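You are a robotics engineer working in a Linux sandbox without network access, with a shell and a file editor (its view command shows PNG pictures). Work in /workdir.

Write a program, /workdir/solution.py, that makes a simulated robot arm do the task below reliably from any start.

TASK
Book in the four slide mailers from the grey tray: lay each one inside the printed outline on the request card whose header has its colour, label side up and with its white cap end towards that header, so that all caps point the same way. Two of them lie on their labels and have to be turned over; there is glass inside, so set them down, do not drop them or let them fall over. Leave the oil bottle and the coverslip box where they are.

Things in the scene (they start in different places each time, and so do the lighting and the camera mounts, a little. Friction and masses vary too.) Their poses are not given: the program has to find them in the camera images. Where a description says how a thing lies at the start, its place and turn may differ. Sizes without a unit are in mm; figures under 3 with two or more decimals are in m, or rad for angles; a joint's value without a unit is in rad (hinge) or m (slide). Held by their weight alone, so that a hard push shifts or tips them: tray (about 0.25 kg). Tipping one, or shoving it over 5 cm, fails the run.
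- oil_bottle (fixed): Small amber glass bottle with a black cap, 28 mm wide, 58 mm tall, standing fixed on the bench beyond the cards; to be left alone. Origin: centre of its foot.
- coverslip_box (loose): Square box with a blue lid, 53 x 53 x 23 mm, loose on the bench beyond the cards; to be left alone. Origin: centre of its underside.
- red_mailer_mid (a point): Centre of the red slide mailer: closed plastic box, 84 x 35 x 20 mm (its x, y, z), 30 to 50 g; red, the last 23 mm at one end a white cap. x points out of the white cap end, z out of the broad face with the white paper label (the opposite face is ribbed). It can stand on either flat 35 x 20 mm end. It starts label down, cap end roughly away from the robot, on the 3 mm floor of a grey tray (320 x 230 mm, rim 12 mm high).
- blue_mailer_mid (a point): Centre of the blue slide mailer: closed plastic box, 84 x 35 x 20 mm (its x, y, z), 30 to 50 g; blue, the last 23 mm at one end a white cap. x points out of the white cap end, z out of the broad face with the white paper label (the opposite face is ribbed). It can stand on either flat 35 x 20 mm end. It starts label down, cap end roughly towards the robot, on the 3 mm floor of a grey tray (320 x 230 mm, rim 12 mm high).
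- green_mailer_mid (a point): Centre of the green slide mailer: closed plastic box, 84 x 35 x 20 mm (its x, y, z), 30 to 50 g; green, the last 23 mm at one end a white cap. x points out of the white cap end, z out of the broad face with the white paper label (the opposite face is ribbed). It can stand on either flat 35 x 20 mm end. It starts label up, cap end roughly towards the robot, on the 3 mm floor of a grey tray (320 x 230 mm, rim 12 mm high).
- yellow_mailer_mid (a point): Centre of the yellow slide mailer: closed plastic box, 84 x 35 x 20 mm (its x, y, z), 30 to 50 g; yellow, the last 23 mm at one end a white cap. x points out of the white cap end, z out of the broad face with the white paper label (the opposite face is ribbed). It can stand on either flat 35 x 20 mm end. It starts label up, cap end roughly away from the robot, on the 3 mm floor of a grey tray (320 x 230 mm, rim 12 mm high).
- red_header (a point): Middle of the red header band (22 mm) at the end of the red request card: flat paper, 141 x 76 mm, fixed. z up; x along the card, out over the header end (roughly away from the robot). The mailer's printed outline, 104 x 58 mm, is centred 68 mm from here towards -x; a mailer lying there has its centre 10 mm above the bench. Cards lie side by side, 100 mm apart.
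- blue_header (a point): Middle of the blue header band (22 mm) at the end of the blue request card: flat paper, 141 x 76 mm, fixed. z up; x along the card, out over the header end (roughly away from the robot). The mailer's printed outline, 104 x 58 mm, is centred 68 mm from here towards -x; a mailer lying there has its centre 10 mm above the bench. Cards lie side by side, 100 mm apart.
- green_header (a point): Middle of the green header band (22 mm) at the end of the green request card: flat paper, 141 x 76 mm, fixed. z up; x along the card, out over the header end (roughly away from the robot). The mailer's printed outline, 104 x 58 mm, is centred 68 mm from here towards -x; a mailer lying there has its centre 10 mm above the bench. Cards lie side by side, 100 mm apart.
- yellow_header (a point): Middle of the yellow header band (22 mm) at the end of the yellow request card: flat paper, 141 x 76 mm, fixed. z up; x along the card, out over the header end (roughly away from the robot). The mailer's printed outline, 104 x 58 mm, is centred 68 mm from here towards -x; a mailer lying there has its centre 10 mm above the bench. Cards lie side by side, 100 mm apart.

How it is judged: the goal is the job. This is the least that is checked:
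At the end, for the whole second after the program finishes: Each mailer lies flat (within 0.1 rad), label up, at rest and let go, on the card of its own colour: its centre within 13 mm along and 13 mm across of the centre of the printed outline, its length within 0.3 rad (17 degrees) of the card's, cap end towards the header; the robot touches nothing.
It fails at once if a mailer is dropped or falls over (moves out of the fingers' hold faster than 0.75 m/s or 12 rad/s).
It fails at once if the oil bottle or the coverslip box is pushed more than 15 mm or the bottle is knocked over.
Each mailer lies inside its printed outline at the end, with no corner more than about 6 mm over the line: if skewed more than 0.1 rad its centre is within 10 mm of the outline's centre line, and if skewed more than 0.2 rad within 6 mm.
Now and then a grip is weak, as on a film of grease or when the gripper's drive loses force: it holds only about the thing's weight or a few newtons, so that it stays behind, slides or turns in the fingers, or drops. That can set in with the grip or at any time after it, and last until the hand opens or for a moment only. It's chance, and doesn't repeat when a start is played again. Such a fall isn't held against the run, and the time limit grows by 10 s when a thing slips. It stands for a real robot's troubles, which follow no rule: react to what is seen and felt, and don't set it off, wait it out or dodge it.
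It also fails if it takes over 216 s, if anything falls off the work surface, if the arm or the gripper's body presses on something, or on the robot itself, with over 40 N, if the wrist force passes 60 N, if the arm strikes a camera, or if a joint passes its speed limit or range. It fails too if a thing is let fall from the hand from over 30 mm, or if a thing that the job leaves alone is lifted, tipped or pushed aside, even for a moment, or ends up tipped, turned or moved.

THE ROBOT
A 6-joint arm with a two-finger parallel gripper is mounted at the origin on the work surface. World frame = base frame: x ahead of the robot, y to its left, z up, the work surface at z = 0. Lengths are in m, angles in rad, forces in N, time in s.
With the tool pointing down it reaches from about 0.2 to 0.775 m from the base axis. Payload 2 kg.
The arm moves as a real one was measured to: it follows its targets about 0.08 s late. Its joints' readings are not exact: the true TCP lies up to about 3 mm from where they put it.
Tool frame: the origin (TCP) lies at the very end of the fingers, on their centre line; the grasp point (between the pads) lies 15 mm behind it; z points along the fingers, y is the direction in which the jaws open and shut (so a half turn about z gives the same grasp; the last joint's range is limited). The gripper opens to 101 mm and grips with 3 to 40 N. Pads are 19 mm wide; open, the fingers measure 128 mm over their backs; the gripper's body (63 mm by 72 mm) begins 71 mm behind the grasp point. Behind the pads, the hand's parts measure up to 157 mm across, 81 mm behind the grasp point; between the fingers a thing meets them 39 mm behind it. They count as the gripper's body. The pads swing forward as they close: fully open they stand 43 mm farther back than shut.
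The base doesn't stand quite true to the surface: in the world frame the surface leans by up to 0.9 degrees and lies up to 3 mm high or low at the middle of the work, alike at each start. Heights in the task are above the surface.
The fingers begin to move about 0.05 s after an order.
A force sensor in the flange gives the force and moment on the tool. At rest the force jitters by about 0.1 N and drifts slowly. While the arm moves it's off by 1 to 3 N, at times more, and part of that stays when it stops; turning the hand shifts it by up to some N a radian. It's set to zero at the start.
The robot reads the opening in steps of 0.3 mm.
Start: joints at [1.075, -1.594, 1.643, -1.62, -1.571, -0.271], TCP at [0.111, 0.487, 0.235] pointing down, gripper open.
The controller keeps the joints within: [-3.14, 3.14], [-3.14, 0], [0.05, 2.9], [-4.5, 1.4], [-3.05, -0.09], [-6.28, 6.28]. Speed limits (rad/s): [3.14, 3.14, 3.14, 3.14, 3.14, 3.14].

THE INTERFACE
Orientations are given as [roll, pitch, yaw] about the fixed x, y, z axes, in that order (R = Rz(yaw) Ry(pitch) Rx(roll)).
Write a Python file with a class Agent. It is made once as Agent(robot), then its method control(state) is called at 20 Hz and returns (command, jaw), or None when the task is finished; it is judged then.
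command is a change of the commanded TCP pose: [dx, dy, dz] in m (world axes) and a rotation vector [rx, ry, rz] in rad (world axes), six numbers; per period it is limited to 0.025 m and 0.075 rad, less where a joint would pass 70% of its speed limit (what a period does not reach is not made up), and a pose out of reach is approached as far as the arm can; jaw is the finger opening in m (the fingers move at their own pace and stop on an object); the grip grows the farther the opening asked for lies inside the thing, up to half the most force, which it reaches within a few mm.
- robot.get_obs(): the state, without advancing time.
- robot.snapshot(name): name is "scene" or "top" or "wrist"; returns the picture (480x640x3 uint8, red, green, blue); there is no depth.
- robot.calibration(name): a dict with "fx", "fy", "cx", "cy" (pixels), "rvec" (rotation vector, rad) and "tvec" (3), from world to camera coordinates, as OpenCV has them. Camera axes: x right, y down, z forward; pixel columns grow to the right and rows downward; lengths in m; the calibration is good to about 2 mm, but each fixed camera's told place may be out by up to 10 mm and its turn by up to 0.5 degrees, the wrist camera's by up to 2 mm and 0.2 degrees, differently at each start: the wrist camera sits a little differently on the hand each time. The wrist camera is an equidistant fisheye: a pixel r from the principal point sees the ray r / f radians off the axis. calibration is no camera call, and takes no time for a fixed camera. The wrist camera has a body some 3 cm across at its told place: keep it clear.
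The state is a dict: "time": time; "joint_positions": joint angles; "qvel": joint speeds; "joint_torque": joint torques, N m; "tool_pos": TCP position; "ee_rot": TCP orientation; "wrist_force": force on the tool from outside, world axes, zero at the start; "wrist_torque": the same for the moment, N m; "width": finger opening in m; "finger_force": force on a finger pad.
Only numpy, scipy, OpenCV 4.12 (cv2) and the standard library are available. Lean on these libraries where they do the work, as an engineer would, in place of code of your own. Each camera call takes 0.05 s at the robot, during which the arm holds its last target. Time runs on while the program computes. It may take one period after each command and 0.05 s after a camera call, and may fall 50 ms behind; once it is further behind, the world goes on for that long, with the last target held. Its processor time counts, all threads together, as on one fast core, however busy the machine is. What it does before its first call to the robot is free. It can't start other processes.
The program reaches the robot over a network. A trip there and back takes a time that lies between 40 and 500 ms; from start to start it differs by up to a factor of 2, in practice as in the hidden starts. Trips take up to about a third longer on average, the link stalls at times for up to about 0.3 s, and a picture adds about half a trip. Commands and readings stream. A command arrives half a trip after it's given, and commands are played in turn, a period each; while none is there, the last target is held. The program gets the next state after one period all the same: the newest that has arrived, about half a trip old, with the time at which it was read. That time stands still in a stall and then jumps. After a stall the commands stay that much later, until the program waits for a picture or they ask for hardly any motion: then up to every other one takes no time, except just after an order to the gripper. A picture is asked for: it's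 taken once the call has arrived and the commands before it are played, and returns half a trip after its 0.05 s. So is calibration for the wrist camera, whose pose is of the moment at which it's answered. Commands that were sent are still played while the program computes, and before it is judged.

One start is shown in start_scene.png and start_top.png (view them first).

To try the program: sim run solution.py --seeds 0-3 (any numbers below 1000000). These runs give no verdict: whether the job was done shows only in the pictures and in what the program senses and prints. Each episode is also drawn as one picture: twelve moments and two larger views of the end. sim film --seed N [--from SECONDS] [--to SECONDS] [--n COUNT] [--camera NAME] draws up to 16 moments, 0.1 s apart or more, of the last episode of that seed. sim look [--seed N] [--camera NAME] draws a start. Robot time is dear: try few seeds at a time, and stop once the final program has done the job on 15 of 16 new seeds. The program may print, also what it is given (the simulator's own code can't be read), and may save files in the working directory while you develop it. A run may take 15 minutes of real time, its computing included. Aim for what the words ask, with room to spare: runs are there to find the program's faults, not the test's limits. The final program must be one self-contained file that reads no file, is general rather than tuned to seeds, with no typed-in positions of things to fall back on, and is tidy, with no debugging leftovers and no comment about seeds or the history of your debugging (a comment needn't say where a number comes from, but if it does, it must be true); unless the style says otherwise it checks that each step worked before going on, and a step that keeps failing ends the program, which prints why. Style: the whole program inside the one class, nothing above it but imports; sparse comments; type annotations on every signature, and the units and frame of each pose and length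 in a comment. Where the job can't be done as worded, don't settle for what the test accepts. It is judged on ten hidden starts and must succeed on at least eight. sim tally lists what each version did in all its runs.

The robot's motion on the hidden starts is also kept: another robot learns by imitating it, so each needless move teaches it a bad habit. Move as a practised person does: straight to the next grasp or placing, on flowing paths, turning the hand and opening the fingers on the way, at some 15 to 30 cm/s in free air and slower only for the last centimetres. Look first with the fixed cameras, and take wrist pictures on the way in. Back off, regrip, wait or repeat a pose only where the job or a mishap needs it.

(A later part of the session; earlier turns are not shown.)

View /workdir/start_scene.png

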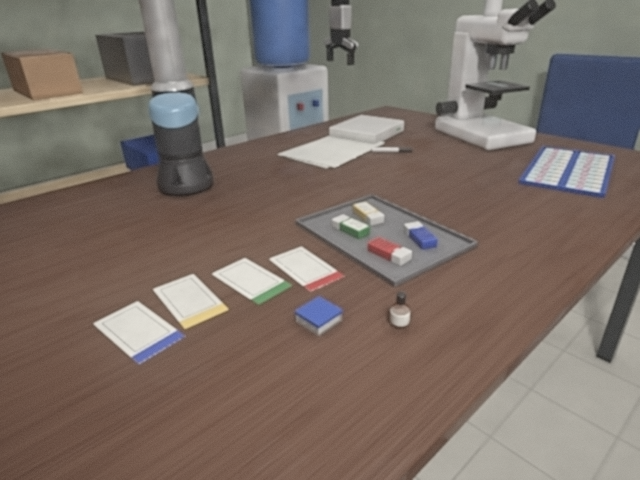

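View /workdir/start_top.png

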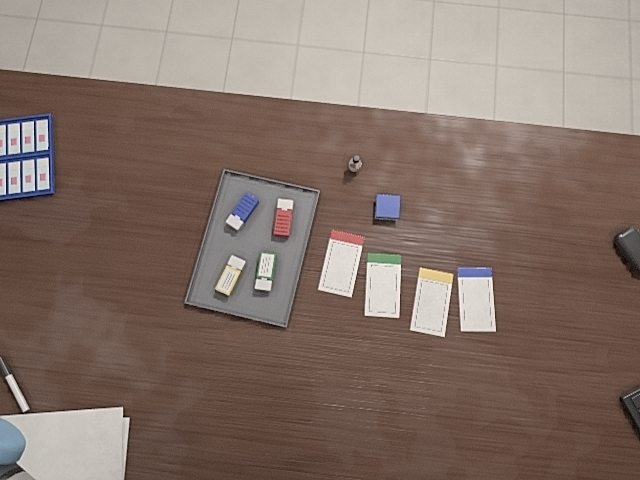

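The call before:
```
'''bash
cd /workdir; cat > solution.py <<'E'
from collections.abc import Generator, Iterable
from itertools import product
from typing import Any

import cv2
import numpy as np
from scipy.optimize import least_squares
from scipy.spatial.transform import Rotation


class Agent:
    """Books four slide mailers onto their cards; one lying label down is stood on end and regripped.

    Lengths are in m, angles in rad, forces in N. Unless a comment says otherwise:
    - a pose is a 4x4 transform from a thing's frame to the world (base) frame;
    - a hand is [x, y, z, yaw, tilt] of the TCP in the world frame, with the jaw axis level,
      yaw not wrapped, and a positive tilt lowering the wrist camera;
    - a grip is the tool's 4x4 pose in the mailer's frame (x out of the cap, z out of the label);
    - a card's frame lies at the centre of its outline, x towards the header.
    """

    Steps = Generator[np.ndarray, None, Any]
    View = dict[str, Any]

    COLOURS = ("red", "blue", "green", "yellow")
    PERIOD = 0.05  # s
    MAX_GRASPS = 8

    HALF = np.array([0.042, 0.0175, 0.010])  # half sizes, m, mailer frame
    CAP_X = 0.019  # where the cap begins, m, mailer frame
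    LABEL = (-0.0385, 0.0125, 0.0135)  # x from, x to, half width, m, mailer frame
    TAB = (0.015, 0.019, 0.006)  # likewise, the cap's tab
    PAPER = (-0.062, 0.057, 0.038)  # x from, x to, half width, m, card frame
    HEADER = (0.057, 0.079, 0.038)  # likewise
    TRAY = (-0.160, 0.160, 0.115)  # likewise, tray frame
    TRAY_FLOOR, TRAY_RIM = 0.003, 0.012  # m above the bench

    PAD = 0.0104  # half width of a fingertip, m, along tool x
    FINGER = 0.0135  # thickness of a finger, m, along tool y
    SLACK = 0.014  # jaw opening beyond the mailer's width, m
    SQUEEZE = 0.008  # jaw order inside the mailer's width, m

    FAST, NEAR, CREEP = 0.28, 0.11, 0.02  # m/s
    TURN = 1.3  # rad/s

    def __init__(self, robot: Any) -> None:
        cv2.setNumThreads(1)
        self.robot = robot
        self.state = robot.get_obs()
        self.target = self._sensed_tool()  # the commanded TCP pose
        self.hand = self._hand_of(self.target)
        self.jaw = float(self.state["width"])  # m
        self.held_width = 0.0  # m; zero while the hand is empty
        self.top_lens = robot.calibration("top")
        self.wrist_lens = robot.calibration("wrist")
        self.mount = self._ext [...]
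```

View /workdir/m.png

```text
0 0.56 True; 1 0.5 True; 2 0.48 True; 3 0.5 True; 4 0.52 True; 5 0.5 True; 6 0.51 True; 7 0.49 True; 8 0.46 True; 9 0.46 True; 10 0.46 True; 11 0.47 True; 12 0.48 True; 13 0.48 True; 14 0.49 True; 15 0.49 True; 16 0.49 True; 17 0.48 False; 18 0.49 True; 19 the green mailer cannot be found in the tray
19 0.42 False; 20 0.49 True; 21 0.48 True; 22 0.48 True; 23 the green mailer cannot be found in the tray
23 0.42 False; 24 0.49 True; 25 0.49 True; 26 0.5 True; 27 0.51 True; 28 the green mailer cannot be found in the tray
28 0.43 False; 29 0.49 True; 30 0.48 True; 31 0.5 True; 32 0.5 True; 33 0.51 True; 34 0.48 True; 35 0.48 True; 36 0.48 True; 37 0.48 True; 38 0.48 True; 39 0.5 True; 40 0.48 True; 41 0.5 True; 42 0.49 True; 43 0.48 True;
```

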